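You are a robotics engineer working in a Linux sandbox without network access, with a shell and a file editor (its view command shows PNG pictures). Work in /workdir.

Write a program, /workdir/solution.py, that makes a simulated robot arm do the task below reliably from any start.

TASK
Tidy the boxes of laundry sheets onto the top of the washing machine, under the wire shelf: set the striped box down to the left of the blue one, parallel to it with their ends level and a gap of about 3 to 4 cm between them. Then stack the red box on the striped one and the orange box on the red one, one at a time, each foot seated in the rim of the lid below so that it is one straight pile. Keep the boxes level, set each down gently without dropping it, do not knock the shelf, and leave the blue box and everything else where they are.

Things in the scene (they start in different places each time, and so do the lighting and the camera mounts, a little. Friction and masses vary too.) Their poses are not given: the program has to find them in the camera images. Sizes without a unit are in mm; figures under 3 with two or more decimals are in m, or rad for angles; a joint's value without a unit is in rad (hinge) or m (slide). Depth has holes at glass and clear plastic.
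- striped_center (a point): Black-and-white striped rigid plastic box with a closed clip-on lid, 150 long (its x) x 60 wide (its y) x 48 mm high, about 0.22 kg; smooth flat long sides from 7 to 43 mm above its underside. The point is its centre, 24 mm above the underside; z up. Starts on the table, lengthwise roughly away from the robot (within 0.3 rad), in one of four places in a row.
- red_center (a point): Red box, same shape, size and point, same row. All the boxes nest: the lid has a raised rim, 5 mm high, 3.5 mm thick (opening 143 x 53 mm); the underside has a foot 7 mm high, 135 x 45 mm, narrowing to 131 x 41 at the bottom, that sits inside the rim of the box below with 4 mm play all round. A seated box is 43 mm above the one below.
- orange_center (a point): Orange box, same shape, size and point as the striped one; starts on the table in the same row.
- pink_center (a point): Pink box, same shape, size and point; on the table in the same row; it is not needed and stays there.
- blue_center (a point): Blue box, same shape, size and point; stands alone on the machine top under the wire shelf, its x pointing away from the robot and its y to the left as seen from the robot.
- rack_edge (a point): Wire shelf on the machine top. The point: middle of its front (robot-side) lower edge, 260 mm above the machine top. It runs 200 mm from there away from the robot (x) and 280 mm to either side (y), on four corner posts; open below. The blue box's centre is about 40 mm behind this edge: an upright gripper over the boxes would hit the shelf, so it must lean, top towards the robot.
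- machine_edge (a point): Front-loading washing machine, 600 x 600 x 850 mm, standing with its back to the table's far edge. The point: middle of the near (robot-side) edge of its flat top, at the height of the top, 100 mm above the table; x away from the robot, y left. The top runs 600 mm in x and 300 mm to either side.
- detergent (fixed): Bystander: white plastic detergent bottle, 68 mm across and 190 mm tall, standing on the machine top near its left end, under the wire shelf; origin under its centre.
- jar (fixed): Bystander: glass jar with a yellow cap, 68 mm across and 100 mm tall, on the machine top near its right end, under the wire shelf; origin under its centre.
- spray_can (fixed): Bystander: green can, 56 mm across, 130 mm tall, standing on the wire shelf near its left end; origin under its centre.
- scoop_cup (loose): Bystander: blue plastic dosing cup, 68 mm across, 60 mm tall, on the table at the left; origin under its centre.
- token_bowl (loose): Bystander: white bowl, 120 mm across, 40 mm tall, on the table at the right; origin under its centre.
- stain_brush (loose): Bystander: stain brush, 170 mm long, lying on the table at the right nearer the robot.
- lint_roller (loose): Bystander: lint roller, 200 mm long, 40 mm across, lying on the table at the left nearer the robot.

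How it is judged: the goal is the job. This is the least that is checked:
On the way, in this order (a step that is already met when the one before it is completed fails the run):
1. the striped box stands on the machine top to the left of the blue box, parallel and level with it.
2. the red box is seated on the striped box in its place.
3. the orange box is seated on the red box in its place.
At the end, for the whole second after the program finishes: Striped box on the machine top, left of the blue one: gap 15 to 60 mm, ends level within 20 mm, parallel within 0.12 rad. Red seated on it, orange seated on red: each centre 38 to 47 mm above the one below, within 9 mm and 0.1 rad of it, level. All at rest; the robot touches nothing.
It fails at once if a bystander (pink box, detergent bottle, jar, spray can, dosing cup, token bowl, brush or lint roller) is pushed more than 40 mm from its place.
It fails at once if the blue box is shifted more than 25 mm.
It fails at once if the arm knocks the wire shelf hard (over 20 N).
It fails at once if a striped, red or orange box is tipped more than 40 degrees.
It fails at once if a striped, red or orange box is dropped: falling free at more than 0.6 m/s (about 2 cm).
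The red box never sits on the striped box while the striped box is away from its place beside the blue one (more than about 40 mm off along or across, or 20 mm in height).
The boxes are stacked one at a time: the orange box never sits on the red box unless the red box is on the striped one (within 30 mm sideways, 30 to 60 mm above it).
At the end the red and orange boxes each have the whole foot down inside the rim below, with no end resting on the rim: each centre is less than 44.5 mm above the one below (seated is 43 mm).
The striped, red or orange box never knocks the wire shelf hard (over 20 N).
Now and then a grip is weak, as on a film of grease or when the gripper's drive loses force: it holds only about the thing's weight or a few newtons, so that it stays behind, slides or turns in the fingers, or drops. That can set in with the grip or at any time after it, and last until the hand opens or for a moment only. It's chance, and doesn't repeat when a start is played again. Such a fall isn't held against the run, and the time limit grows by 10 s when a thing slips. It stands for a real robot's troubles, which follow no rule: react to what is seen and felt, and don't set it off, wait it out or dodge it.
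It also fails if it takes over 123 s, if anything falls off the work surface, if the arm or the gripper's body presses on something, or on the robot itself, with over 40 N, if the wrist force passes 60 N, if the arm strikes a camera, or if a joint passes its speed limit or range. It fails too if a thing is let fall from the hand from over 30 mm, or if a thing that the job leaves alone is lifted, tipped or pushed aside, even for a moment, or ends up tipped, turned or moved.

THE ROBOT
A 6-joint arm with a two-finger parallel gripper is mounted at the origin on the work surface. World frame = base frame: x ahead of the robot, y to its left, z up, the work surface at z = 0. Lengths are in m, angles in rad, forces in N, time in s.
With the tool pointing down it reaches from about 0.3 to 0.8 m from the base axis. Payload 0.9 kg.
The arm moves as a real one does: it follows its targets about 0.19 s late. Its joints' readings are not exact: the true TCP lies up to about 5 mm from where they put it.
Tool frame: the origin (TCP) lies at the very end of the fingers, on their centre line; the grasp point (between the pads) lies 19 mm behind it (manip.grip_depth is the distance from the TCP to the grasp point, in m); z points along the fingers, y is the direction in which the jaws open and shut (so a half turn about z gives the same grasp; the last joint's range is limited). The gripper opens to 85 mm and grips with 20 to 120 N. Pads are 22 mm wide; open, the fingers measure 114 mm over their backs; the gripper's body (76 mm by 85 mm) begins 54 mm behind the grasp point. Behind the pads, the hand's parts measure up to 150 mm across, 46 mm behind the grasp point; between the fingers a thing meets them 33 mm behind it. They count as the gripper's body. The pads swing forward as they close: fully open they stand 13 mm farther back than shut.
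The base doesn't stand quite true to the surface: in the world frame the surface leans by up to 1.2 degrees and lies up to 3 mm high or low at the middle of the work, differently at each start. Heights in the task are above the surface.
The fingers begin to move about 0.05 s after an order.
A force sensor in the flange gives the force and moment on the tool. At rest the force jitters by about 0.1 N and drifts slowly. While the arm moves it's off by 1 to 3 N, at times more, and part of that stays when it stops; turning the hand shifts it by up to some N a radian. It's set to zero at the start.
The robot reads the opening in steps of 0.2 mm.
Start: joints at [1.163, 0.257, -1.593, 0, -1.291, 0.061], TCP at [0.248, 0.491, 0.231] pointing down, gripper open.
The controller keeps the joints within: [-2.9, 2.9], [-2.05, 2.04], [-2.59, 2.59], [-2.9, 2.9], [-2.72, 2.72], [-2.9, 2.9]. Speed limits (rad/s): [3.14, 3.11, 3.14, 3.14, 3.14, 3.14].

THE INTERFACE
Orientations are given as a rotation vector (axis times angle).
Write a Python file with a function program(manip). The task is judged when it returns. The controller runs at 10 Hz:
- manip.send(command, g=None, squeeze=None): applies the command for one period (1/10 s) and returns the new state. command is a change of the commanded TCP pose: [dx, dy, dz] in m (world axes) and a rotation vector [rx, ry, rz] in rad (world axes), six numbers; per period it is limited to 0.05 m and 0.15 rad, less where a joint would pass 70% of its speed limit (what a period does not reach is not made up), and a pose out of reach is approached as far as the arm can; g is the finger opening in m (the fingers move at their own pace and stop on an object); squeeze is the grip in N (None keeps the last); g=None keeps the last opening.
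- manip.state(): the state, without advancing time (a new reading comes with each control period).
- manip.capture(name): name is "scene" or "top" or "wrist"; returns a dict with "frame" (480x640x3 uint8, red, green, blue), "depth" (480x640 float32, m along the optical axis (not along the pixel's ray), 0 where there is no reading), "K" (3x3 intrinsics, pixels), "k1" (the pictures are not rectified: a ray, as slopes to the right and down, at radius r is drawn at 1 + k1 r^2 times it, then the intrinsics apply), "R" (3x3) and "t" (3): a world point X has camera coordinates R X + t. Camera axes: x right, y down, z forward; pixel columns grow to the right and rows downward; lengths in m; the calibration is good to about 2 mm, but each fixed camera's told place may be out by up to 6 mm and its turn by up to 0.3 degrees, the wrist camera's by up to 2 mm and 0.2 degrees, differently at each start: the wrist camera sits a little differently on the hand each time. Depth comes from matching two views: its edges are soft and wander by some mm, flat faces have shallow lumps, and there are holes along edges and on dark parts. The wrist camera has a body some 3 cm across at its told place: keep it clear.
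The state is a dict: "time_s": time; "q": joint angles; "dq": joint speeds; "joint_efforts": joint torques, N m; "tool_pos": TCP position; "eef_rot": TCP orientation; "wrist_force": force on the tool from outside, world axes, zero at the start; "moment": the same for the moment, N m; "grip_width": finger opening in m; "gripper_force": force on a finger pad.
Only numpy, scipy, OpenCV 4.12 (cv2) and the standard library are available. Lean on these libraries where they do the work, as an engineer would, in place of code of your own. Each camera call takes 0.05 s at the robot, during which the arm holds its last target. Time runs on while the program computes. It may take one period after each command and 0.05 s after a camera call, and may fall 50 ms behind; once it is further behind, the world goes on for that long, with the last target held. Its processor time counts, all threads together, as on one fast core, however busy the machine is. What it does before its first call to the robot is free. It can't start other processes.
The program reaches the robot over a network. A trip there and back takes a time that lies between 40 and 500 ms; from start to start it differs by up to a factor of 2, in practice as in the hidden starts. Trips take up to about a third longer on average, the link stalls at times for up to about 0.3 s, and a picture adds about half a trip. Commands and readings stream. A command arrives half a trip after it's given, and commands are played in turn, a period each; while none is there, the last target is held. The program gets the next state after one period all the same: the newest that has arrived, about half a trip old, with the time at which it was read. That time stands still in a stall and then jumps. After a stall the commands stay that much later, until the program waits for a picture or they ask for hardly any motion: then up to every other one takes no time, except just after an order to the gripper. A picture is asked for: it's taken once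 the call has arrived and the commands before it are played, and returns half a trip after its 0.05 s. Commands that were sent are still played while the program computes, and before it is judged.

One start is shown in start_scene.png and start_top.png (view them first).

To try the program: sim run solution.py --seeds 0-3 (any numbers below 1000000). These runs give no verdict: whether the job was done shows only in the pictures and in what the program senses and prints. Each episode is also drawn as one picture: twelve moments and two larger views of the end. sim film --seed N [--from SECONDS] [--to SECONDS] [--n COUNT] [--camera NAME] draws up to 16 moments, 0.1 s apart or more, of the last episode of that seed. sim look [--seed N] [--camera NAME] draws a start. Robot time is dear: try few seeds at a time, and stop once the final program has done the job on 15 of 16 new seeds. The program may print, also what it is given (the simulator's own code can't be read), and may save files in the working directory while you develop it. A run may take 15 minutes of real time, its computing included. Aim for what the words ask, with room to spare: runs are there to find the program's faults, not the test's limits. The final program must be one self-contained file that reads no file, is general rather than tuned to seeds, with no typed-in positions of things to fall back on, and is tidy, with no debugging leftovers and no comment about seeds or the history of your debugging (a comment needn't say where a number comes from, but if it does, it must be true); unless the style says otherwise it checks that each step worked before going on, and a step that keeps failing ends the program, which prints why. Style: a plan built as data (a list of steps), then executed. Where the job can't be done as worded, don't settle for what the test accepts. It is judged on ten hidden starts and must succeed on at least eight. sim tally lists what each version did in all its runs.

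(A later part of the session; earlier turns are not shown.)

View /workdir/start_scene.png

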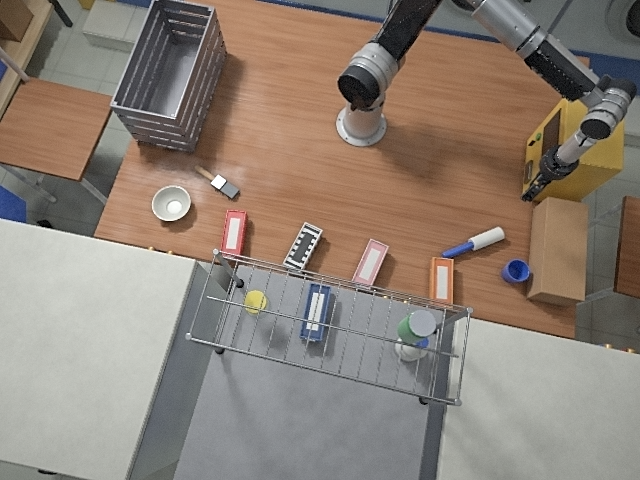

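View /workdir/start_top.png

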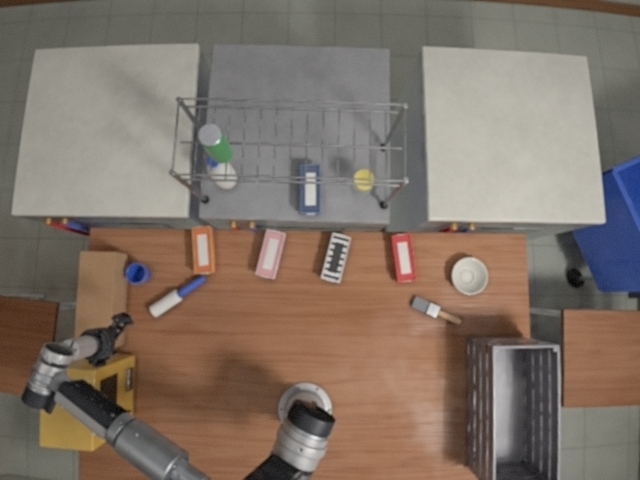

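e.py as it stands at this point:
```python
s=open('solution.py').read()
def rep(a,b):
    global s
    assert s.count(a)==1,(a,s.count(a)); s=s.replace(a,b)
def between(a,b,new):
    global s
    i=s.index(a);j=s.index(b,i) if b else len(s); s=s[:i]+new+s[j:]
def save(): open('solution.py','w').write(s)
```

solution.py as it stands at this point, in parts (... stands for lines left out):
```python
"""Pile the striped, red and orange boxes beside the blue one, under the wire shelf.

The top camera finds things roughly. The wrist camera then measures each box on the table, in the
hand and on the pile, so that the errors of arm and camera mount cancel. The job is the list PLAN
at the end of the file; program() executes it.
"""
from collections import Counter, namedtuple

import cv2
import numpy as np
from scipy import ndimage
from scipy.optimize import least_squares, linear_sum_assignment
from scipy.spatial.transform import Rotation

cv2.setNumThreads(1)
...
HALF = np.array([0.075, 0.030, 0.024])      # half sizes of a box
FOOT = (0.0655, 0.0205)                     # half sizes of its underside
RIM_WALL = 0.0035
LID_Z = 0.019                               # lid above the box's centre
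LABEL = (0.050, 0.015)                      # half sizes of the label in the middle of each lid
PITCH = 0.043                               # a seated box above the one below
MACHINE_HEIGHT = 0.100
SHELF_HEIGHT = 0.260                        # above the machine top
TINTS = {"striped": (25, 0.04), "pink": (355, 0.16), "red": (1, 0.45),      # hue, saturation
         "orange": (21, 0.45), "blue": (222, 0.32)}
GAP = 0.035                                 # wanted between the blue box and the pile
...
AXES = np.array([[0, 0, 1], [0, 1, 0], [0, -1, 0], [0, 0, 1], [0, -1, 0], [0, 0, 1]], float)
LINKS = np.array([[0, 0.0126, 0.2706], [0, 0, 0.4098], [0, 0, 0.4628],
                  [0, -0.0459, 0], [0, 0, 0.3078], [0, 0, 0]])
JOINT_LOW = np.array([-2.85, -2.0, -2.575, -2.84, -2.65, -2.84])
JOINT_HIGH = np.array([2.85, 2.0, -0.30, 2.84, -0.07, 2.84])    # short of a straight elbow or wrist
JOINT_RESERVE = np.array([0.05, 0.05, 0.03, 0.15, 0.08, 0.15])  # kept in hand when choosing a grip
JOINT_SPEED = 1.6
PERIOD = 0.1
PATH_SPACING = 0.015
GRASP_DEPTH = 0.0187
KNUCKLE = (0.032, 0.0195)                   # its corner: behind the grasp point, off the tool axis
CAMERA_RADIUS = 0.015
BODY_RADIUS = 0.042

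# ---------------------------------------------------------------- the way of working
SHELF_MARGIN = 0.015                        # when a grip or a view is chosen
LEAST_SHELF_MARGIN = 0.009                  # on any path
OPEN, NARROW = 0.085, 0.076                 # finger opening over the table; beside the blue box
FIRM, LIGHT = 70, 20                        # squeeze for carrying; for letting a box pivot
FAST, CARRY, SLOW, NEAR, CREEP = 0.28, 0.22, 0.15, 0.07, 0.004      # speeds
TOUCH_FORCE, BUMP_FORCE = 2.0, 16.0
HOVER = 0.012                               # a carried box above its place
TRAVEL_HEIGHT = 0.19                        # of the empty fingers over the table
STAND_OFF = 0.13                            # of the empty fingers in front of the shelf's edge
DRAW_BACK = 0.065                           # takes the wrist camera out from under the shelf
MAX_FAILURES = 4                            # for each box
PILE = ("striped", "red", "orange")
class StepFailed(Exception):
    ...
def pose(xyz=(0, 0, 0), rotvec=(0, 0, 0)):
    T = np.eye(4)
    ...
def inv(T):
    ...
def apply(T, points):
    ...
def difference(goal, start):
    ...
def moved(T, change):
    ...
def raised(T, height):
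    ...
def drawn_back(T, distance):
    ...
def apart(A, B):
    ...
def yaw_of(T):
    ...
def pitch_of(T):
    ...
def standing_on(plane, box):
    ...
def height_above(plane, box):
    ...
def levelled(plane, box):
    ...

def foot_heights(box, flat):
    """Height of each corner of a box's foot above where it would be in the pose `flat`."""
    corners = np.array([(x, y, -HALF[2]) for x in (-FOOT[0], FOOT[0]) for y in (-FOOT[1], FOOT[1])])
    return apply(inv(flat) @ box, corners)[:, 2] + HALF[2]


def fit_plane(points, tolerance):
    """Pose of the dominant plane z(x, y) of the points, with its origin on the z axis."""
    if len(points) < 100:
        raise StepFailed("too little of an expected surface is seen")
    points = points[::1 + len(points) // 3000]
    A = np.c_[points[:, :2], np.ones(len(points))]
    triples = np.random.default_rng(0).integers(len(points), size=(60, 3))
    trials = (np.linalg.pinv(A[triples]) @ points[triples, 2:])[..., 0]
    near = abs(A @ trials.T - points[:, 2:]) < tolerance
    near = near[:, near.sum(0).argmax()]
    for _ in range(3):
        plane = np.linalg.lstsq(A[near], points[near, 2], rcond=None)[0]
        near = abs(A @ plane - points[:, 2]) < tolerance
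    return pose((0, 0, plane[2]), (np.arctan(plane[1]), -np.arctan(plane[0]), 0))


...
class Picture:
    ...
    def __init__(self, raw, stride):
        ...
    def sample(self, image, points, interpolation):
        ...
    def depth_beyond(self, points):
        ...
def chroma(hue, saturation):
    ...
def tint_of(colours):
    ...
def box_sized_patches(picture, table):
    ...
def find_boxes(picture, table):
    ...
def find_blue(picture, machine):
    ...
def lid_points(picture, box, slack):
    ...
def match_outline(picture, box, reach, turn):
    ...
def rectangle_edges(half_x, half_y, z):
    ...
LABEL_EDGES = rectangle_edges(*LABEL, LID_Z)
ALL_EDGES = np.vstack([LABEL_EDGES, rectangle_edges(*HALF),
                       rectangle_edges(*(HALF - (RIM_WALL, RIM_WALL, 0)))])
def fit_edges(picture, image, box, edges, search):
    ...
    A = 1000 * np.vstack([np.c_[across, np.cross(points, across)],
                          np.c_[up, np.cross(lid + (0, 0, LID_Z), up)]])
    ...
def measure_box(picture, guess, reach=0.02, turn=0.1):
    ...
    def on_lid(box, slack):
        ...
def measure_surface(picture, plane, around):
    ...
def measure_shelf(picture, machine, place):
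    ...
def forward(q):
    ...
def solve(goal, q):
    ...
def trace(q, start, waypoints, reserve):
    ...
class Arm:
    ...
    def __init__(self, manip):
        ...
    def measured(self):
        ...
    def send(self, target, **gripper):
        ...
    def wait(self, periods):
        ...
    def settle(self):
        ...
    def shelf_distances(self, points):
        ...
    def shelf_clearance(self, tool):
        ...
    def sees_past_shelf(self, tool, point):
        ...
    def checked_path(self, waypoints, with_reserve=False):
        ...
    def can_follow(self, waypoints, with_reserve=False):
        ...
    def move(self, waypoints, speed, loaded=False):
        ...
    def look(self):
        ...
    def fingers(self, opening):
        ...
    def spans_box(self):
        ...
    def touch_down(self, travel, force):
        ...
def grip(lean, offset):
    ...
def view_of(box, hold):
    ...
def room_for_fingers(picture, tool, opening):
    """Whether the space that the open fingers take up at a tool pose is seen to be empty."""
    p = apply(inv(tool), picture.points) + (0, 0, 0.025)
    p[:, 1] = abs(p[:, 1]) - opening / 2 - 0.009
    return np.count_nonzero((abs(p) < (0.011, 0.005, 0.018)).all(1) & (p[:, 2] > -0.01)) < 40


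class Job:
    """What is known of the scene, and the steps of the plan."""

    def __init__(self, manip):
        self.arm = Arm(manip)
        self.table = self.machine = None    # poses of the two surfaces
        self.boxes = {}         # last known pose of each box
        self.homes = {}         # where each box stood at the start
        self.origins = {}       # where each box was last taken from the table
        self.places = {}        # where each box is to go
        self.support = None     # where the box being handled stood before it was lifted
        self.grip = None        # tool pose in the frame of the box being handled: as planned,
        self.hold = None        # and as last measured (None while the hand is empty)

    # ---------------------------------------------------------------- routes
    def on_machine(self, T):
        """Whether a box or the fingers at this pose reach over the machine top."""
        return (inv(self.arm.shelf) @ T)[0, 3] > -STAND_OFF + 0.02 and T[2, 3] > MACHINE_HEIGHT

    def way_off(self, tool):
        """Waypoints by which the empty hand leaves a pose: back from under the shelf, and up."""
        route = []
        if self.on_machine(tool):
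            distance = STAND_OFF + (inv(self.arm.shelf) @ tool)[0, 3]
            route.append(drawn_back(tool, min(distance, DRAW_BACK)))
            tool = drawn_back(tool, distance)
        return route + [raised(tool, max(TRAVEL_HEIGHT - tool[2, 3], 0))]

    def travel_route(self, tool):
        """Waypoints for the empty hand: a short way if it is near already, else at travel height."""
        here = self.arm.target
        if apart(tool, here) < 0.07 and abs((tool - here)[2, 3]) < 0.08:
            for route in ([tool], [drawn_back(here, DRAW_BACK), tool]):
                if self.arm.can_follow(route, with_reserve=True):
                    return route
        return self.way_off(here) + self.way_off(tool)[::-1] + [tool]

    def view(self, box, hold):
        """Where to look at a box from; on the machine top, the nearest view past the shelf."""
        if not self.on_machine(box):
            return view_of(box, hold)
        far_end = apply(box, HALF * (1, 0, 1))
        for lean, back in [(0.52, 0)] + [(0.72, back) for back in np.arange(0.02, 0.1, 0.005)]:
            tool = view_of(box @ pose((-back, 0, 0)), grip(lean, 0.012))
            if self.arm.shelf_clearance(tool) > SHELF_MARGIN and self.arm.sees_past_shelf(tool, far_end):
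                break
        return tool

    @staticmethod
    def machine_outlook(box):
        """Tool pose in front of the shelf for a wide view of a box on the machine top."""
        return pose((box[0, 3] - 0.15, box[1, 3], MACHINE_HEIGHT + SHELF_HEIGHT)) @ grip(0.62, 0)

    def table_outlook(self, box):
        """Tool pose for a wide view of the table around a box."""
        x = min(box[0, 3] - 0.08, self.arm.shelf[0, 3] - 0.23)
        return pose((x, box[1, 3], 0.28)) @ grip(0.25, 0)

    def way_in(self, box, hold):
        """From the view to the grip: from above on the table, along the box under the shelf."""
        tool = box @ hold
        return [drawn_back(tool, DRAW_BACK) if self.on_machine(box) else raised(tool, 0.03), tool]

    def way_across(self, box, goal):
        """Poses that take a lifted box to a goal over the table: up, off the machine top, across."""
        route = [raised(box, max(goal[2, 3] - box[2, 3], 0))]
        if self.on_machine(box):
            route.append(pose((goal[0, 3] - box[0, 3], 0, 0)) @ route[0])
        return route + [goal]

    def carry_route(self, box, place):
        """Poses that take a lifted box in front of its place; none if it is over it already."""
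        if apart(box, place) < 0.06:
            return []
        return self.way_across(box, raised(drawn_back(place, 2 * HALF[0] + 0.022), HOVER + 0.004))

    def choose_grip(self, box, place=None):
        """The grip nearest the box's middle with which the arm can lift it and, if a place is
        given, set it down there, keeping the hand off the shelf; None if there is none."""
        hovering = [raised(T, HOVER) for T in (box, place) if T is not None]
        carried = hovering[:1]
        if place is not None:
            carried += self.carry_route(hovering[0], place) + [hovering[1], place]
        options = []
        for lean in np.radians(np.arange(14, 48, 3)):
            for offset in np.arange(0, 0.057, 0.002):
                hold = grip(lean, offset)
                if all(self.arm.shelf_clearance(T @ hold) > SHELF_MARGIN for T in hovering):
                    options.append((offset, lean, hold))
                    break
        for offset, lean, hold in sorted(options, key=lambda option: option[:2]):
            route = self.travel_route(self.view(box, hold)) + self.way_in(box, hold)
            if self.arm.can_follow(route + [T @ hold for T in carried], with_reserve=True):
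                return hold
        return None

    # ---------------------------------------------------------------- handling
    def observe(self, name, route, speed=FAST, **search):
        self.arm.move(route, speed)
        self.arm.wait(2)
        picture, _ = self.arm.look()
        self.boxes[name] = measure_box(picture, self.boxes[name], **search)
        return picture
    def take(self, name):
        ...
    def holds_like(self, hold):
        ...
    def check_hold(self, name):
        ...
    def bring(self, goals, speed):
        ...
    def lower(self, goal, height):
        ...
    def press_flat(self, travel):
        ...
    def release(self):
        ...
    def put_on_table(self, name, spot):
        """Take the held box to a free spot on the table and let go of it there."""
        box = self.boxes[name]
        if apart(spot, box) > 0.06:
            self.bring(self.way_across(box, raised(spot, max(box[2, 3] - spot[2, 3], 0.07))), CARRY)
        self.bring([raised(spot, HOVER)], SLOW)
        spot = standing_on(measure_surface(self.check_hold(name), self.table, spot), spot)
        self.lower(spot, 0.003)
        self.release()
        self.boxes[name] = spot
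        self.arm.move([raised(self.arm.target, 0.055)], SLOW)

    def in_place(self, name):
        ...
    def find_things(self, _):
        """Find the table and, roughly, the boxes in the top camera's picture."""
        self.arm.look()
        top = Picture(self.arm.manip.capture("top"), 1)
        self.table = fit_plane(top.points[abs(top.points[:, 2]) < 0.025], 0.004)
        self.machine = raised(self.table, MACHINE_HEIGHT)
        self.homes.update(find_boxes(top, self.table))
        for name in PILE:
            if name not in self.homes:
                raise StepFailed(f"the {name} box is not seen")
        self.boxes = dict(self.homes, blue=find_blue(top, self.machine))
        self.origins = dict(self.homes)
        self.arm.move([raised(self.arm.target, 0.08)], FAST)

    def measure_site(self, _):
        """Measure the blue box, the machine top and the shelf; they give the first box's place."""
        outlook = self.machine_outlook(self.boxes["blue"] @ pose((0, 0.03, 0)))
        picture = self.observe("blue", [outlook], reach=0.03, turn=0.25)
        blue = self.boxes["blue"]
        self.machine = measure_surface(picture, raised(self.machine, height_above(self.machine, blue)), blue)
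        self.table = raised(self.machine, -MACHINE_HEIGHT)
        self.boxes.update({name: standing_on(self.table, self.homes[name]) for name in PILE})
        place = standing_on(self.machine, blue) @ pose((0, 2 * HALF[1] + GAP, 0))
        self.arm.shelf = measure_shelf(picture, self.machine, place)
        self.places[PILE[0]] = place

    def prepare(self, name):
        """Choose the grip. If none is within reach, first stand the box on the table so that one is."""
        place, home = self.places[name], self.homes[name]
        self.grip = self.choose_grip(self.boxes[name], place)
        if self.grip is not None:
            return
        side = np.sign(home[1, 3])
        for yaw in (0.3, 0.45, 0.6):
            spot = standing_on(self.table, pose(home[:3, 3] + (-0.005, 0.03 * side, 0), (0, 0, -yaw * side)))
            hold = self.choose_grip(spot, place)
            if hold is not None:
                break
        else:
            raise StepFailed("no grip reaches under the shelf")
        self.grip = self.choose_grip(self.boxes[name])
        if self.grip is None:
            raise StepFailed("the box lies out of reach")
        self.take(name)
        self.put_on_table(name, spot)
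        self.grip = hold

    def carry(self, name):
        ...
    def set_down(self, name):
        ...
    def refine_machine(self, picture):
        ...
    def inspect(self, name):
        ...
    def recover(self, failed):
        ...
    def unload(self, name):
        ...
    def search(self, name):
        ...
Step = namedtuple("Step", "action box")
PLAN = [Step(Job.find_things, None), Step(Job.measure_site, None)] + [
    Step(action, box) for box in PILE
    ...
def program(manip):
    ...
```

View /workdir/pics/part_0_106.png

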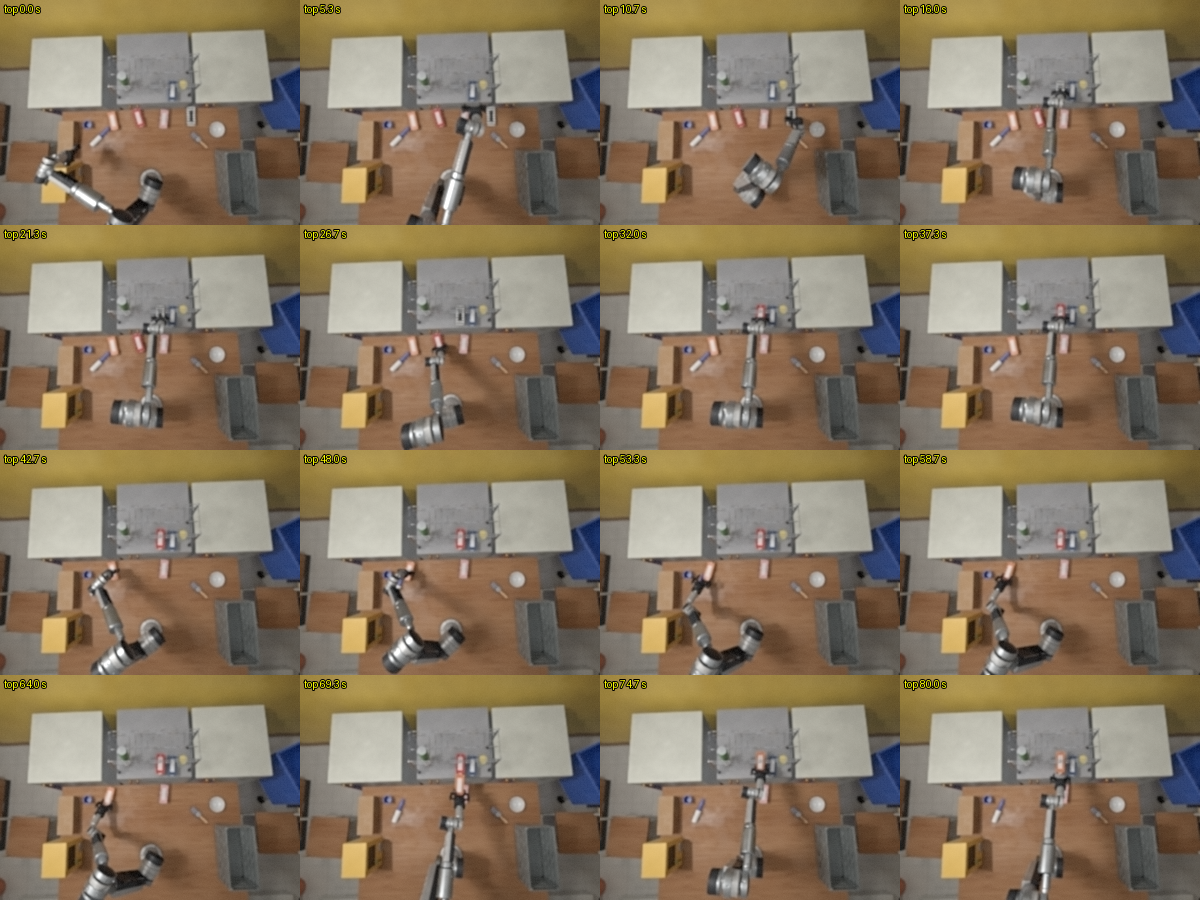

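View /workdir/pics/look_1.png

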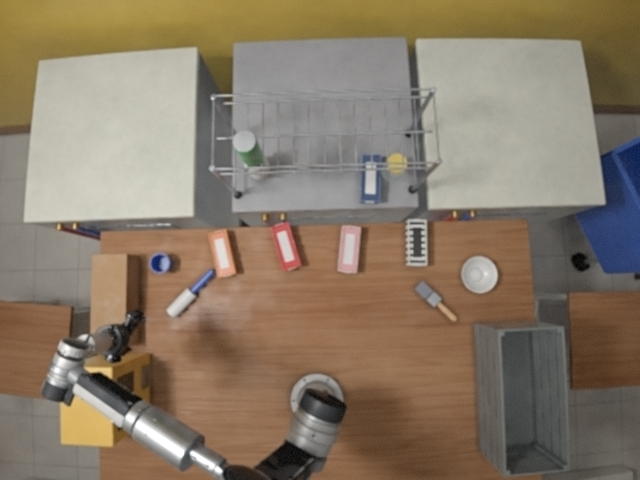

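```bash
cd /workdir; cp solution.py v15.py; python3 - <<'E'
import e
from e import rep,between,save
rep('''BODY_RADIUS = 0.042
''','''BODY_RADIUS = 0.042
HAND = (((0, 0, -0.027), (0.017, 0.061, 0.029)),        # (centre, half sizes): the open fingers,
        ((0, 0, -0.125), (0.043, 0.080, 0.070)))        # and the parts behind them
''')
rep('''def fit_plane(''','''def within(points, T, half_sizes):
    """Which points lie in the block of these half sizes around the pose T."""
    return (abs(apply(inv(T), points)) < half_sizes).all(1)


def fit_plane(''')
rep('''        self.homes = {} ''','''        self.clutter = None     # points on everything low that stood on the table at the start
        self.homes = {} ''')
rep('''    def way_off(self''','''    def is_free(self, name, T, half_sizes):
        """Whether a block is empty, but for the named box and those that go onto the pile before it."""
        points = self.clutter[within(self.clutter, T, half_sizes)]
        for other in PILE[:PILE.index(name) + 1]:
            points = points[~within(points, self.homes[other], HALF + (0.009, 0.011, 1))]
        return len(points) < 3

    def way_off(self''')
rep("def choose_grip(self, box, place=None):","def choose_grip(self, name, box, place=None):")
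rep('''keeping the hand off the shelf; None''','''keeping the hand off shelf and clutter; None''')
rep('''            route = self.travel_route(self.view(box, hold)) + self.way_in(box, hold)
''','''            if not all(self.is_free(name, box @ hold @ pose(centre), half) for centre, half in HAND):
                continue
            route = self.travel_route(self.view(box, hold)) + self.way_in(box, hold)
''')
rep('''    # ---------------------------------------------------------------- handling
''','''    def free_spots(self, name):
        """Box poses with room around them in the box's own place in the row, then in vacated ones."""
        for other in PILE[PILE.index(name)::-1]:
            home = self.homes[other][:3, 3]
            outward = np.sign(home[1])
            for yaw, shift in product((0, 0.3, 0.45), (0.03, 0, -0.04)):
                spot = pose(home + (-0.005, shift * outward, 0), (0, 0, -yaw * outward))
                if self.is_free(name, drawn_back(spot, 0.008), HALF + (0.014, 0.035, 1)):
                    yield standing_on(self.table, spot)

    # ---------------------------------------------------------------- handling
''')
rep("from collections import Counter, namedtuple\n","from collections import Counter, namedtuple\nfrom itertools import product\n")
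between('''        place, home = self.places[name], self.homes[name]''','''            if hold is not None:
                break''','''        place = self.places[name]
        self.grip = self.choose_grip(name, self.boxes[name], place)
        if self.grip is not None:
            return
        for spot in self.free_spots(name):
            hold = self.choose_grip(name, spot, place)
''')
rep("self.choose_grip(self.boxes[name])","self.choose_grip(name, self.boxes[name])")
rep('''        if apart(spot, box) > 0.06:
''','''        sweep = [moved(box, difference(spot, box) * share) for share in np.linspace(0, 1, 5)]
        if apart(spot, box) > 0.06 or not all(self.is_free(name, T, HALF + (0.015, 0.035, 1)) for T in sweep):
''')
rep('''        self.origins = dict(self.homes)
''','''        self.origins = dict(self.homes)
        self.clutter = top.points[within(top.points, raised(self.table, 0.065), (1, 1, 0.053))]
''')
rep('''        self.table = raised(self.machine, -MACHINE_HEIGHT)
''','''        table = raised(self.machine, -MACHINE_HEIGHT)
        self.clutter, self.table = self.clutter + (0, 0, 0), table
''')
rep('''        table = raised(self.machine, -MACHINE_HEIGHT)
        self.clutter, self.table = self.clutter + (0, 0, 0), table
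''','''        table = raised(self.machine, -MACHINE_HEIGHT)
        self.clutter[:, 2] += height_above(self.table, standing_on(table, self.homes[PILE[0]]))
        self.table = table
''')
save()
E
cat > cap2.py <<'E'
import pickle
def program(manip):
    c=manip.capture('top');pickle.dump({'top':c},open('d/c%d.pkl'%(abs(c['t'][1])*1e6),'wb'))
E
sim run cap2.py --seeds 106 | head -1
cat > t10.py <<'E'
import glob,time,pickle,solution as S;from solution import *
tops={}
for f in glob.glob('d/[rzc]*.pkl')+glob.glob('old/z*.pkl'):
    d=pickle.load(open(f,'rb'))
    c=d['top'] if isinstance(d,dict) else d[0][1][1]
    if c['depth'].dtype==np.uint16: c['depth']=np.float32(c['depth']/2e4); c['frame']=cv2.imdecode(c['frame'],1)
    tops[round(c['t'][1],5)]=(f,c)
class M:
    def state(s): return dict(tool_pos=np.zeros(3),eef_rot=np.zeros(3),q=np.array([0.1,.3,-1.8,0,-.6,.2]))
rng=np.random.default_rng(0);ims=[]
for f,c in tops.values():
    top=Picture(c,1);j=Job(M());j.arm.mount=pose((.0739,-.0226,-.1428))
    j.table=fit_plane(top.points[abs(top.points[:, 2]) < 0.025], 0.004);B=find_boxes(top,j.table);bl=find_blue(top,raised(j.table,.1))@pose((-.007,0,0),(0,0,rng.uniform(-.1,.1)))
    j.clutter=top.points[within(top.points, raised(j.table, 0.065), (1, 1, 0.053))]
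    j.arm.shelf=pose(bl[:3,3]+(-.04,0,.236));slots=sorted(B.values(),key=lambda b:-b[1,3]);line=[]
    im=np.zeros((170,520,3),np.uint8);px=lambda p:np.int32(np.c_[(.52-p[:,1])*500,(.64-p[:,0])*500])
    for u,v in px(j.clutter): cv2.circle(im,(int(u),int(v)),1,(200,200,200),-1)
    for k in range(4):
        o=[i for i in rng.permutation(4) if i!=k];j.homes=dict(zip(('orange','red','striped','pink'),[slots[i] for i in [k]+o]))
        place=raised(bl@pose((0,.095,0)),.086);j.arm.target=j.view(raised(place,-.043),None);box=standing_on(j.table,slots[k]);t=time.process_time()
        g=j.choose_grip('orange',box,place);r='ok'
        fr=j.is_free;j.is_free=lambda *a:True;g0=j.choose_grip('orange',box,place);j.is_free=fr
        if g0 is not None and (g is None or abs(g-g0).max()>1e-6): r='CLUTTER'
        if g is None:
            for sp in j.free_spots('orange'):
                if j.choose_grip('orange',sp,place) is not None: break
            else: sp=None
            if sp is None: r+=' NOSPOT'
            else:
                low=all(j.is_free('orange',moved(box,difference(sp,box)*s),HALF+(.015,.035,1)) for s in np.linspace(0,1,5))
                r=r.replace('ok','')+' turn(%.2f,%.2f,%s,%s)'%(apart(sp,box),yaw_of(sp),'low' if low else 'HIGH',j.choose_grip('orange',box) is not None)
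                cv2.polylines(im,[px(apply(sp,np.array([(1,1,0),(1,-1,0),(-1,-1,0),(-1,1,0)])*HALF))],True,(0,255,0))
        line.append(r+' %.1fs'%(time.process_time()-t))
    print(f[-11:-4],' | '.join(line));ims.append(im)
while len(ims)%3: ims.append(ims[0]*0)
cv2.imwrite('a.png',np.vstack([np.hstack(ims[i:i+3]) for i in range(0,len(ims),3)]))
E
python3 t10.py
```

View /workdir/a.png

```text
seed 106: ran (1.71 s)
2000054 ok 0.3s | ok 0.2s |  turn(0.03,0.00,low,True) 0.4s | ok 0.3s
/z54513 ok 0.3s |  turn(0.22,-0.00,HIGH,True) 0.5s |  turn(0.03,-0.00,low,True) 0.4s | ok 0.2s
/r42103 ok 0.2s |  turn(0.03,-0.30,low,True) 0.6s |  turn(0.03,0.00,low,True) 0.4s | ok 0.3s
c546560 CLUTTER turn(0.04,-0.00,HIGH,True) 0.6s | ok 0.3s | ok 0.2s | ok 0.2s
/r28478 ok 0.4s |  turn(0.03,-0.30,HIGH,True) 0.4s |  turn(0.03,-0.00,low,True) 0.5s | ok 0.4s
/r49497 ok 0.3s | CLUTTER turn(0.04,-0.30,HIGH,True) 0.7s | ok 0.2s | ok 0.2s
/z61977 ok 0.3s |  turn(0.03,-0.30,HIGH,True) 0.8s | ok 0.2s | ok 0.2s
/z56347 ok 0.3s |  turn(0.03,-0.30,HIGH,True) 0.9s | ok 0.2s | ok 0.2s
/r54374 ok 0.2s |  turn(0.03,-0.30,HIGH,True) 0.6s | ok 0.2s | ok 0.2s
/z32672 ok 0.3s |  turn(0.03,-0.30,HIGH,True) 0.4s | ok 0.2s | ok 0.2s
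/z56992 ok 0.3s | ok 0.2s |  turn(0.03,-0.00,low,True) 0.4s | ok 0.2s
/z47470 CLUTTER 0.3s | ok 0.2s | ok 0.2s | ok 0.3s
/z63027 ok 0.3s |  turn(0.34,-0.00,HIGH,True) 0.7s |  turn(0.03,-0.00,low,True) 0.4s | ok 0.3s
/z49641 ok 0.2s |  turn(0.03,-0.30,low,True) 0.7s | ok 0.2s | ok 0.3s
/z47886 ok 0.3s |  turn(0.03,-0.30,low,True) 0.8s | ok 0.2s | ok 0.2s
/z47058 CLUTTER turn(0.24,-0.30,HIGH,True) 0.6s | ok 0.2s | ok 0.2s | ok 0.3s
/z37749 ok 0.4s |  turn(0.00,-0.30,HIGH,True) 0.6s | ok 0.3s | ok 0.4s
/z23893 ok 0.3s |  turn(0.03,-0.30,low,True) 0.7s |  turn(0.03,0.00,low,True) 0.4s | ok 0.3s
/z23883 ok 0.4s |  turn(0.03,-0.30,low,True) 0.8s | ok 0.3s | ok 0.4s
```

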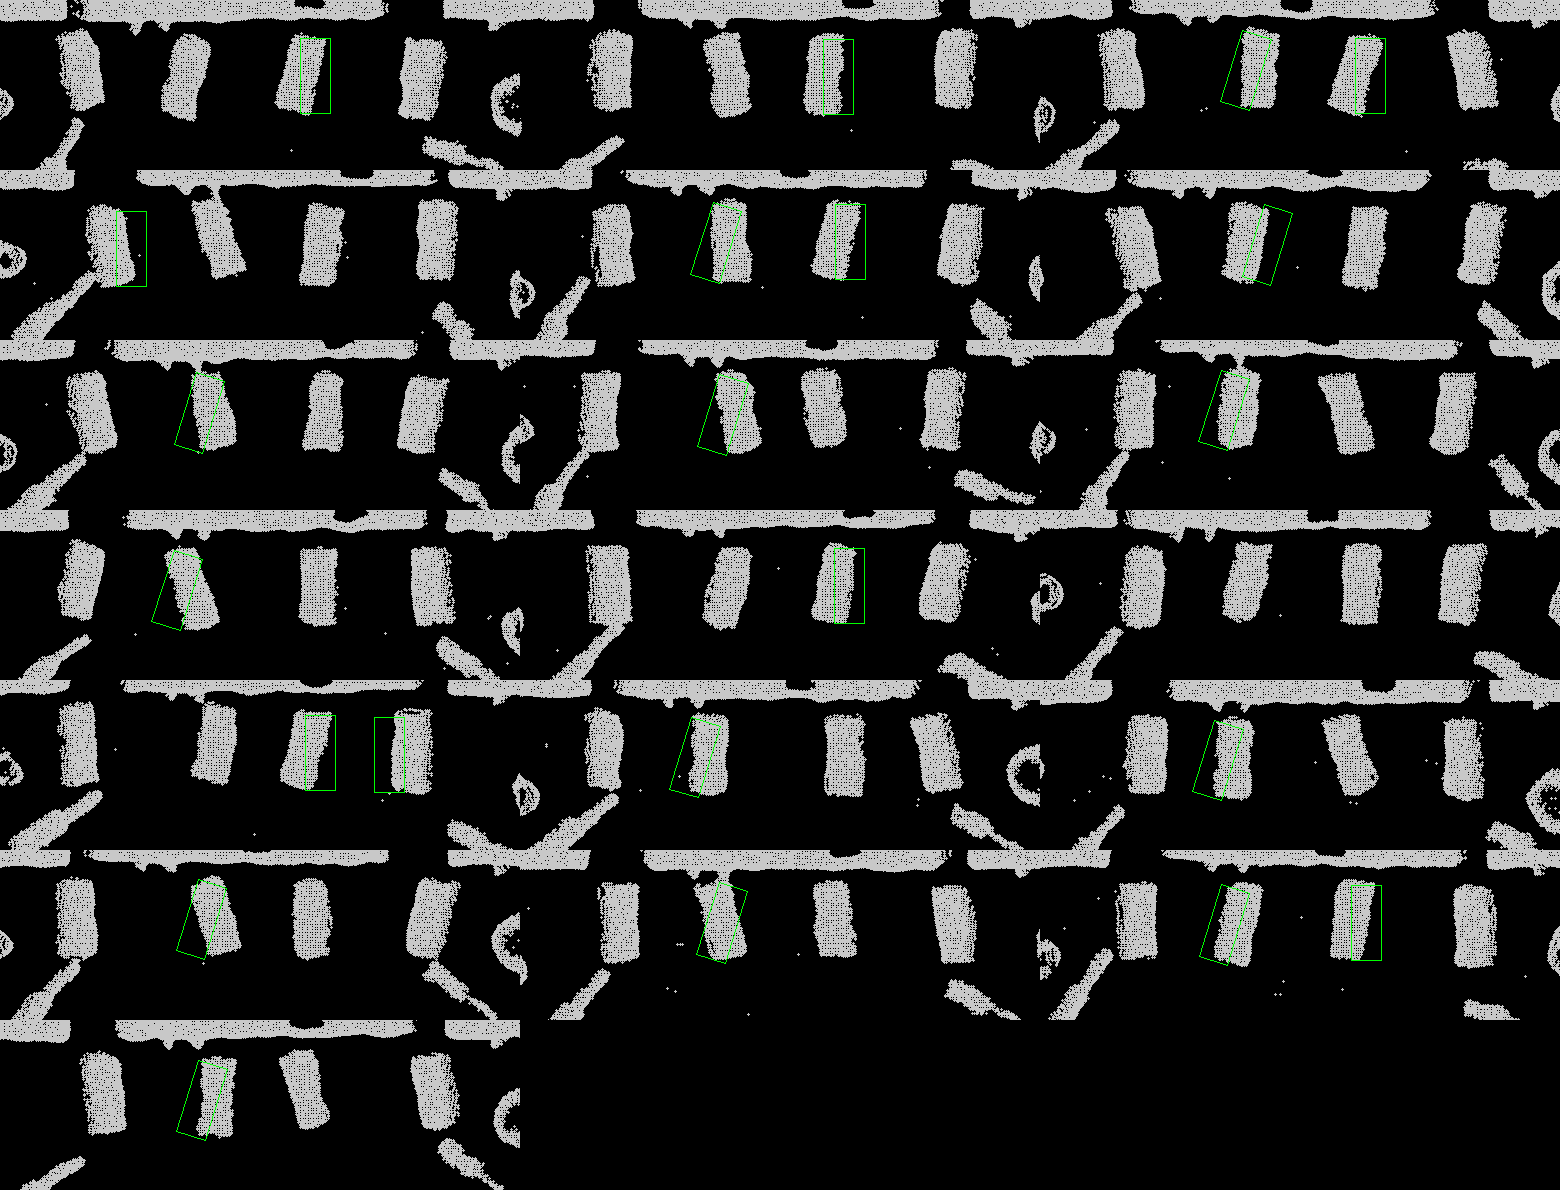

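```bash
cd /workdir; python3 - <<'E'
import e
from e import rep,between,save
rep("HALF + (0.009, 0.011, 1))]\n        return len(points) < 3","HALF + (0.009, 0.014, 1))]\n        return len(points) < 5")
rep("home + (-0.005, shift","home + (-0.012, shift")
rep("self.is_free(name, drawn_back(spot, 0.008), HALF + (0.014, 0.035, 1))","self.is_free(name, spot, HALF + (0.012, 0.035, 1))")
rep("HALF + (0.015, 0.035, 1))","HALF + (0.008, 0.02, 1))")
save()
E
sed -i 's/HALF+(.015,.035,1)/HALF+(.008,.02,1)/' t10.py; python3 t10.py; awk 'length>118' solution.py; sim run solution.py --seeds 106 | grep -v printed; sim tally | tail -1
```

```text
2000054 ok 0.3s | ok 0.2s |  turn(0.03,0.00,low,True) 0.4s | ok 0.2s
/z54513 ok 0.3s |  turn(0.03,-0.30,low,True) 0.8s |  turn(0.03,-0.00,low,True) 0.3s | ok 0.2s
/r42103 ok 0.2s |  turn(0.03,-0.30,low,True) 0.6s |  turn(0.03,0.00,low,True) 0.4s | ok 0.3s
c546560 CLUTTER turn(0.04,-0.00,HIGH,True) 0.6s | ok 0.3s | ok 0.2s | ok 0.2s
/r28478 ok 0.4s |  turn(0.03,-0.30,low,True) 0.8s |  turn(0.03,-0.00,low,True) 0.5s | ok 0.4s
/r49497 ok 0.3s | ok 0.4s | ok 0.2s | ok 0.2s
/z61977 ok 0.3s |  turn(0.03,-0.30,low,True) 0.8s | ok 0.2s | ok 0.2s
/z56347 ok 0.3s |  turn(0.03,-0.30,low,True) 0.9s | ok 0.2s | ok 0.2s
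/r54374 ok 0.2s |  turn(0.03,-0.30,low,True) 0.6s | ok 0.2s | ok 0.2s
/z32672 ok 0.3s |  turn(0.03,-0.30,HIGH,True) 0.6s | ok 0.2s | ok 0.2s
/z56992 ok 0.3s | ok 0.2s |  turn(0.03,-0.00,low,True) 0.4s | ok 0.2s
/z47470 ok 0.3s | ok 0.2s | ok 0.2s | ok 0.3s
/z63027 ok 0.3s |  turn(0.03,-0.30,HIGH,True) 0.7s |  turn(0.03,-0.00,low,True) 0.3s | ok 0.2s
/z49641 ok 0.2s |  turn(0.03,-0.30,low,True) 0.7s | ok 0.2s | ok 0.3s
/z47886 ok 0.3s |  turn(0.03,-0.30,low,True) 0.7s | ok 0.2s | ok 0.2s
/z47058 ok 0.3s | ok 0.2s | ok 0.2s | ok 0.3s
/z37749 ok 0.4s |  turn(0.01,-0.30,low,True) 0.8s | ok 0.3s | ok 0.4s
/z23893 ok 0.2s |  turn(0.03,-0.30,low,True) 0.7s |  turn(0.03,0.00,low,True) 0.4s | ok 0.3s
/z23883 ok 0.4s |  turn(0.03,-0.30,low,True) 0.9s | ok 0.3s | ok 0.4s
seed 106: ran (71.08 s, 0.54 s of it while the program computed)
  peaks (forces smoothed over 0.04 s; joint_speed as a share of its limit): {'wrist_N': 17.19, 'joint_speed': 0.5}
    The striped box is in place, off by 0.3 mm along, 0.5 across, 0.2 up.
    The red box is in place, off by 0.1 mm along, 0.8 across, -0.8 up.
    The orange box is in place, off by -0.1 mm along, 0.2 across, -0.6 up.
    Done: the three boxes are piled beside the blue one.
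seed 106 drawn, picture: /workdir/pics/film_48_106.png
1 run
version 17, solution.py as it stands: 1 runs, on seeds 106; peak wrist force 17 N, highest fall 0 mm, largest shift of a thing to be left alone 0 mm
```

```bash
cd /workdir; sim run solution.py --seeds 200-207 > f1.txt 2>&1; grep -v -e drawn -e printed: f1.txt | sed 's/(forces smoothed.*limit)//'; sim tally | tail -1
```

```text
seed 200: ran (70.0 s, 0.64 s of it while the program computed)
  peaks : {'wrist_N': 17.74, 'joint_speed': 0.51}
    The striped box is in place, off by 0.4 mm along, 0.3 across, 0.1 up.
    take (red) failed: the grip is weak or the box slipped as it was lifted
    The red box is in place, off by 0.5 mm along, 0.2 across, -0.5 up.
    The orange box is in place, off by -0.4 mm along, 0.3 across, -0.5 up.
    Done: the three boxes are piled beside the blue one.
seed 201: ran (65.85 s, 0.77 s of it while the program computed)
  peaks : {'wrist_N': 10.98, 'joint_speed': 0.51}
    The striped box is in place, off by 0.6 mm along, 0.2 across, 0.1 up.
    The red box is in place, off by 0.7 mm along, 0.2 across, -0.7 up.
    The orange box is in place, off by -0.1 mm along, -0.3 across, -0.6 up.
    Done: the three boxes are piled beside the blue one.
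seed 202: ran (60.37 s, 0.58 s of it while the program computed)
  peaks : {'wrist_N': 19.51, 'joint_speed': 0.49}
    The striped box is in place, off by 0.4 mm along, 0.3 across, 0.0 up.
    The red box is in place, off by 0.8 mm along, 0.0 across, -0.8 up.
    The orange box is in place, off by -0.2 mm along, 0.4 across, -0.6 up.
    Done: the three boxes are piled beside the blue one.
seed 203: ran (71.79 s, 0.64 s of it while the program computed)
  peaks : {'wrist_N': 13.45, 'joint_speed': 0.5}
    The striped box is in place, off by 0.8 mm along, 0.5 across, 0.4 up.
    take (red) failed: the grip is weak or the box slipped as it was lifted
    The red box is in place, off by 1.2 mm along, 0.0 across, -0.5 up.
    The orange box is in place, off by -0.8 mm along, 0.1 across, -0.4 up.
    Done: the three boxes are piled beside the blue one.
seed 204: ran (60.51 s, 0.68 s of it while the program computed)
  peaks : {'wrist_N': 11.84, 'joint_speed': 0.44}
    The striped box is in place, off by 0.6 mm along, 0.3 across, 0.0 up.
    The red box is in place, off by 0.7 mm along, -0.4 across, -0.7 up.
    The orange box is in place, off by -0.7 mm along, 0.3 across, -0.6 up.
    Done: the three boxes are piled beside the blue one.
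seed 205: ran (73.92 s, 1.0 s of it while the program computed)
  peaks : {'wrist_N': 17.07, 'joint_speed': 0.5}
    The striped box is in place, off by 0.4 mm along, 0.0 across, 0.3 up.
    The red box is in place, off by 0.1 mm along, -0.2 across, -0.5 up.
    The orange box is in place, off by 0.2 mm along, 0.4 across, -0.6 up.
    Done: the three boxes are piled beside the blue one.
seed 206: ran (60.01 s, 0.66 s of it while the program computed)
  peaks : {'wrist_N': 18.32, 'joint_speed': 0.48}
    The striped box is in place, off by 0.2 mm along, 0.2 across, 0.1 up.
    The red box is in place, off by 0.3 mm along, -0.0 across, -0.4 up.
    The orange box is in place, off by 0.1 mm along, 0.2 across, -0.6 up.
    Done: the three boxes are piled beside the blue one.
seed 207: ran (74.78 s, 0.92 s of it while the program computed)
  peaks : {'wrist_N': 23.08, 'joint_speed': 0.5}
    take (striped) failed: the grip is weak or the box slipped as it was lifted
    The striped box is in place, off by -1.3 mm along, -0.7 across, 0.3 up.
    The red box is in place, off by 0.3 mm along, 0.1 across, -0.4 up.
    The orange box is in place, off by 0.0 mm along, 0.8 across, -0.5 up.
    Done: the three boxes are piled beside the blue one.
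8 run
version 17, solution.py as it stands: 9 runs, on seeds 106,200-207; peak wrist force 23 N, highest fall 1 mm, largest shift of a thing to be left alone 0 mm
```

```bash
cd /workdir; sim run solution.py --seeds 208-215 > f2.txt 2>&1; grep -v -e drawn -e printed: f2.txt | sed 's/(forces smoothed.*limit)//'; sim tally | tail -1; python3 - <<'E'
import re,cv2,numpy as np
fs=re.findall(r'picture: (\S+)',open('f1.txt').read()+open('f2.txt').read());ims=[]
for f in fs:
    im=cv2.imread(f);w=cv2.resize(im[675:,:600],(300,225),interpolation=cv2.INTER_AREA);t=cv2.resize(im[775:1000,720:1080],(300,187));o=np.vstack([w,t]);cv2.putText(o,f.split('_')[-1][:-4],(230,20),0,.7,(0,255,255),2);ims.append(o)
while len(ims)%6: ims.append(ims[0]*0)
cv2.imwrite('a.png',np.vstack([np.hstack(ims[i:i+6]) for i in range(0,len(ims),6)]))
E
grep -n -i -E 'dbg|seed|open\(' solution.py
```

View /workdir/a.png

```text
seed 208: ran (74.06 s, 0.88 s of it while the program computed)
  peaks : {'wrist_N': 20.45, 'joint_speed': 0.51}
    The striped box is in place, off by 0.5 mm along, 0.1 across, 0.0 up.
    The red box is in place, off by -0.2 mm along, -1.3 across, -0.8 up.
    The orange box is in place, off by 0.1 mm along, 0.3 across, -0.4 up.
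    Done: the three boxes are piled beside the blue one.
seed 209: ran (65.28 s, 0.66 s of it while the program computed)
  peaks : {'wrist_N': 15.95, 'joint_speed': 0.5}
    The striped box is in place, off by 0.5 mm along, 0.1 across, 0.3 up.
    The red box is in place, off by 0.4 mm along, 0.2 across, -0.9 up.
    The orange box is in place, off by 0.3 mm along, -0.2 across, -0.6 up.
    Done: the three boxes are piled beside the blue one.
seed 210: ran (63.46 s, 0.6 s of it while the program computed)
  peaks : {'wrist_N': 18.78, 'joint_speed': 0.5}
    The striped box is in place, off by 0.6 mm along, 0.0 across, 0.2 up.
    The red box is in place, off by 0.7 mm along, 0.5 across, -0.9 up.
    The orange box is in place, off by 0.4 mm along, 0.2 across, -0.4 up.
    Done: the three boxes are piled beside the blue one.
seed 211: ran (66.72 s, 0.63 s of it while the program computed)
  peaks : {'wrist_N': 11.51, 'joint_speed': 0.51}
    The striped box is in place, off by 0.7 mm along, 0.2 across, -0.0 up.
    The red box is in place, off by 0.4 mm along, -0.0 across, -0.6 up.
    The orange box is in place, off by -0.2 mm along, 0.3 across, -0.6 up.
    Done: the three boxes are piled beside the blue one.
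seed 212: ran (63.29 s, 0.54 s of it while the program computed)
  peaks : {'wrist_N': 12.63, 'joint_speed': 0.51}
    The striped box is in place, off by 0.5 mm along, 0.7 across, -0.4 up.
    The red box is in place, off by 0.6 mm along, 0.3 across, -1.2 up.
    The orange box is in place, off by 0.2 mm along, -0.1 across, -0.5 up.
    Done: the three boxes are piled beside the blue one.
seed 213: ran (63.68 s, 0.64 s of it while the program computed)
  peaks : {'wrist_N': 17.07, 'joint_speed': 0.5}
    The striped box is in place, off by 0.2 mm along, 0.3 across, -0.2 up.
    The red box is in place, off by 0.6 mm along, 0.4 across, -0.8 up.
    The orange box is in place, off by -0.4 mm along, -0.4 across, -0.4 up.
    Done: the three boxes are piled beside the blue one.
seed 214: ran (76.98 s, 0.56 s of it while the program computed)
  peaks : {'wrist_N': 16.85, 'joint_speed': 0.5}
    take (striped) failed: the grip is weak or the box slipped as it was lifted
    take (striped) failed: the grip is weak or the box slipped as it was lifted
    The striped box is in place, off by 0.5 mm along, -0.0 across, 0.2 up.
    The red box is in place, off by 0.3 mm along, -0.0 across, -0.7 up.
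    The orange box is in place, off by -0.3 mm along, 0.1 across, -0.7 up.
    Done: the three boxes are piled beside the blue one.
seed 215: ran (73.93 s, 0.47 s of it while the program computed)
  peaks : {'wrist_N': 16.12, 'joint_speed': 0.5}
    The striped box is in place, off by 0.3 mm along, 0.3 across, 0.2 up.
    The red box is in place, off by 0.6 mm along, 0.1 across, -0.7 up.
    The orange box is in place, off by -0.2 mm along, 0.9 across, -0.8 up.
    Done: the three boxes are piled beside the blue one.
8 run
version 17, solution.py as it stands: 17 runs, on seeds 106,200-215; peak wrist force 23 N, highest fall 1 mm, largest shift of a thing to be left alone 0 mm
```

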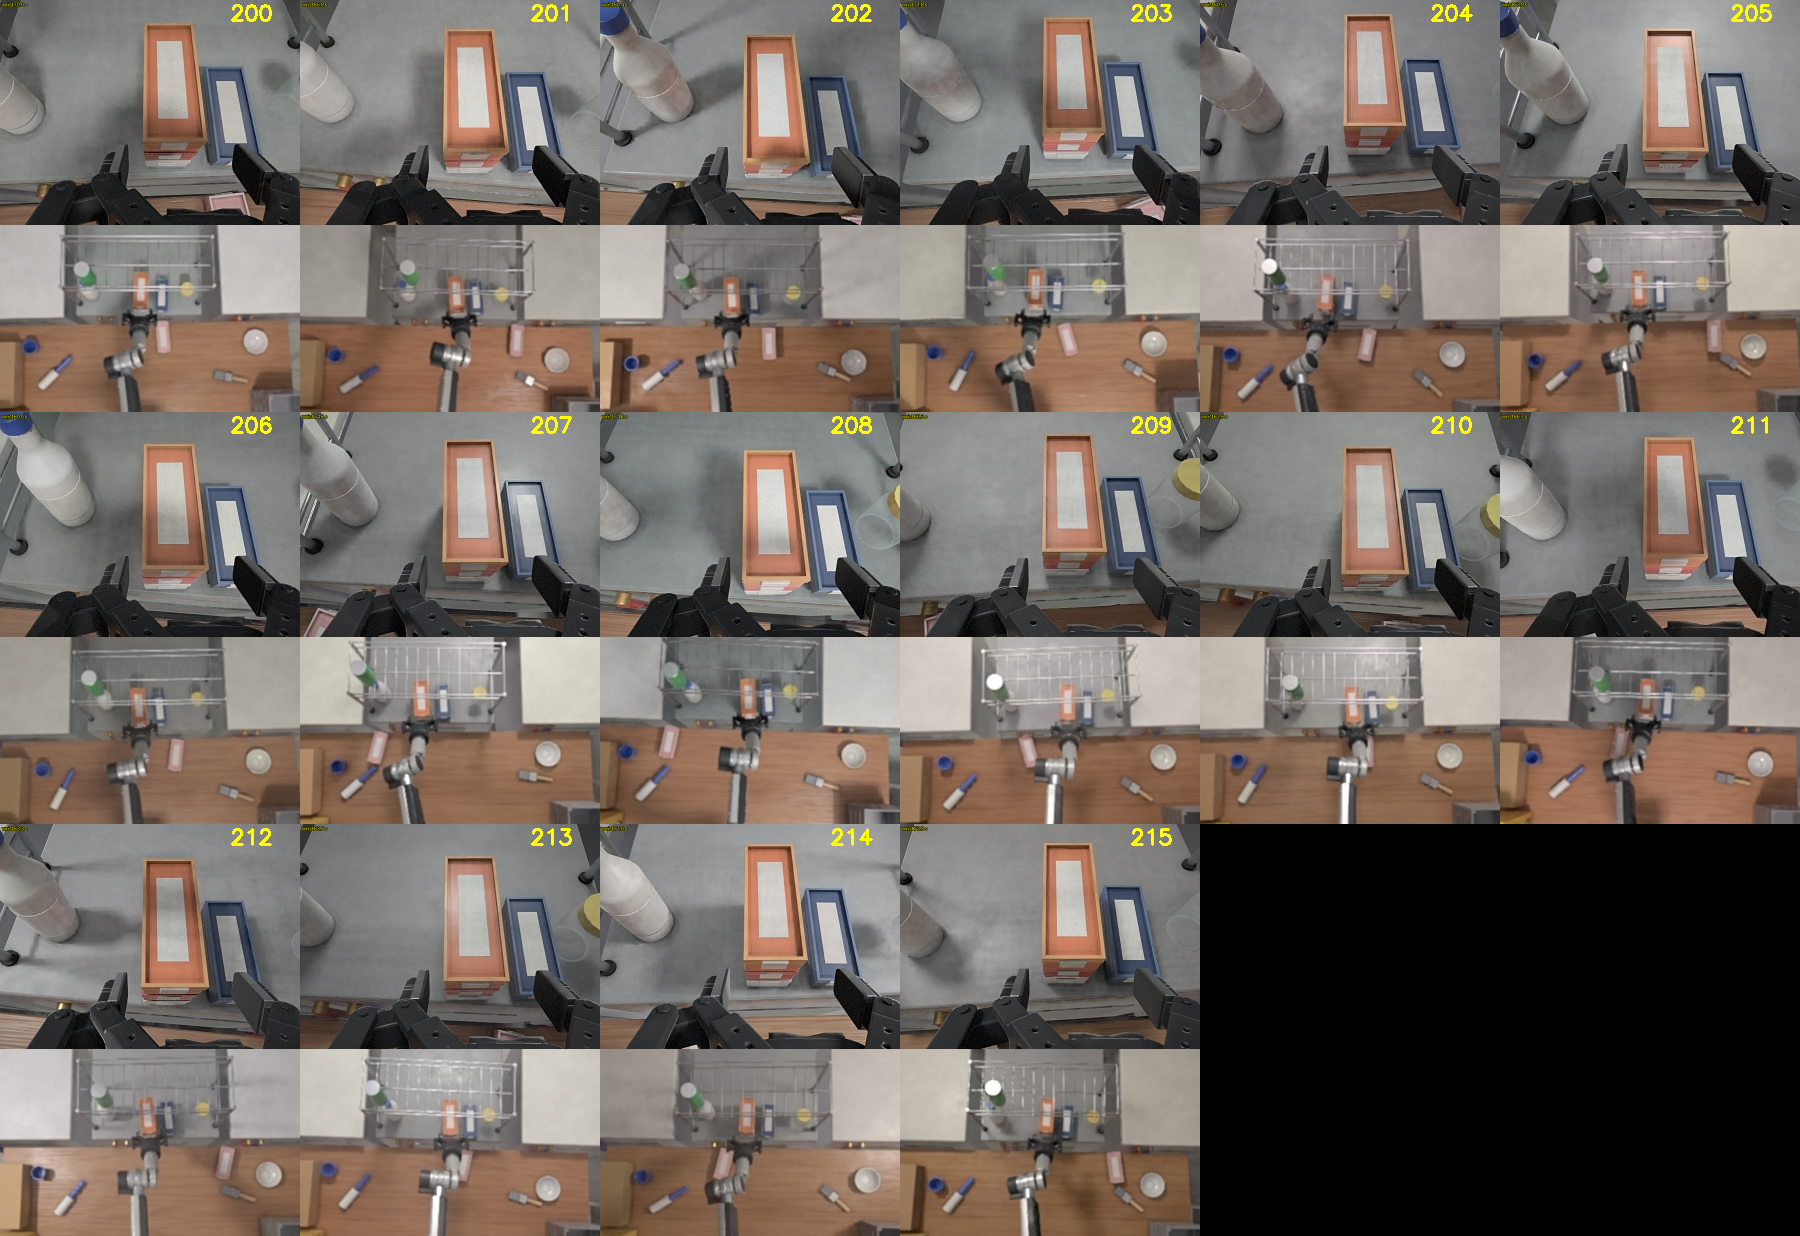

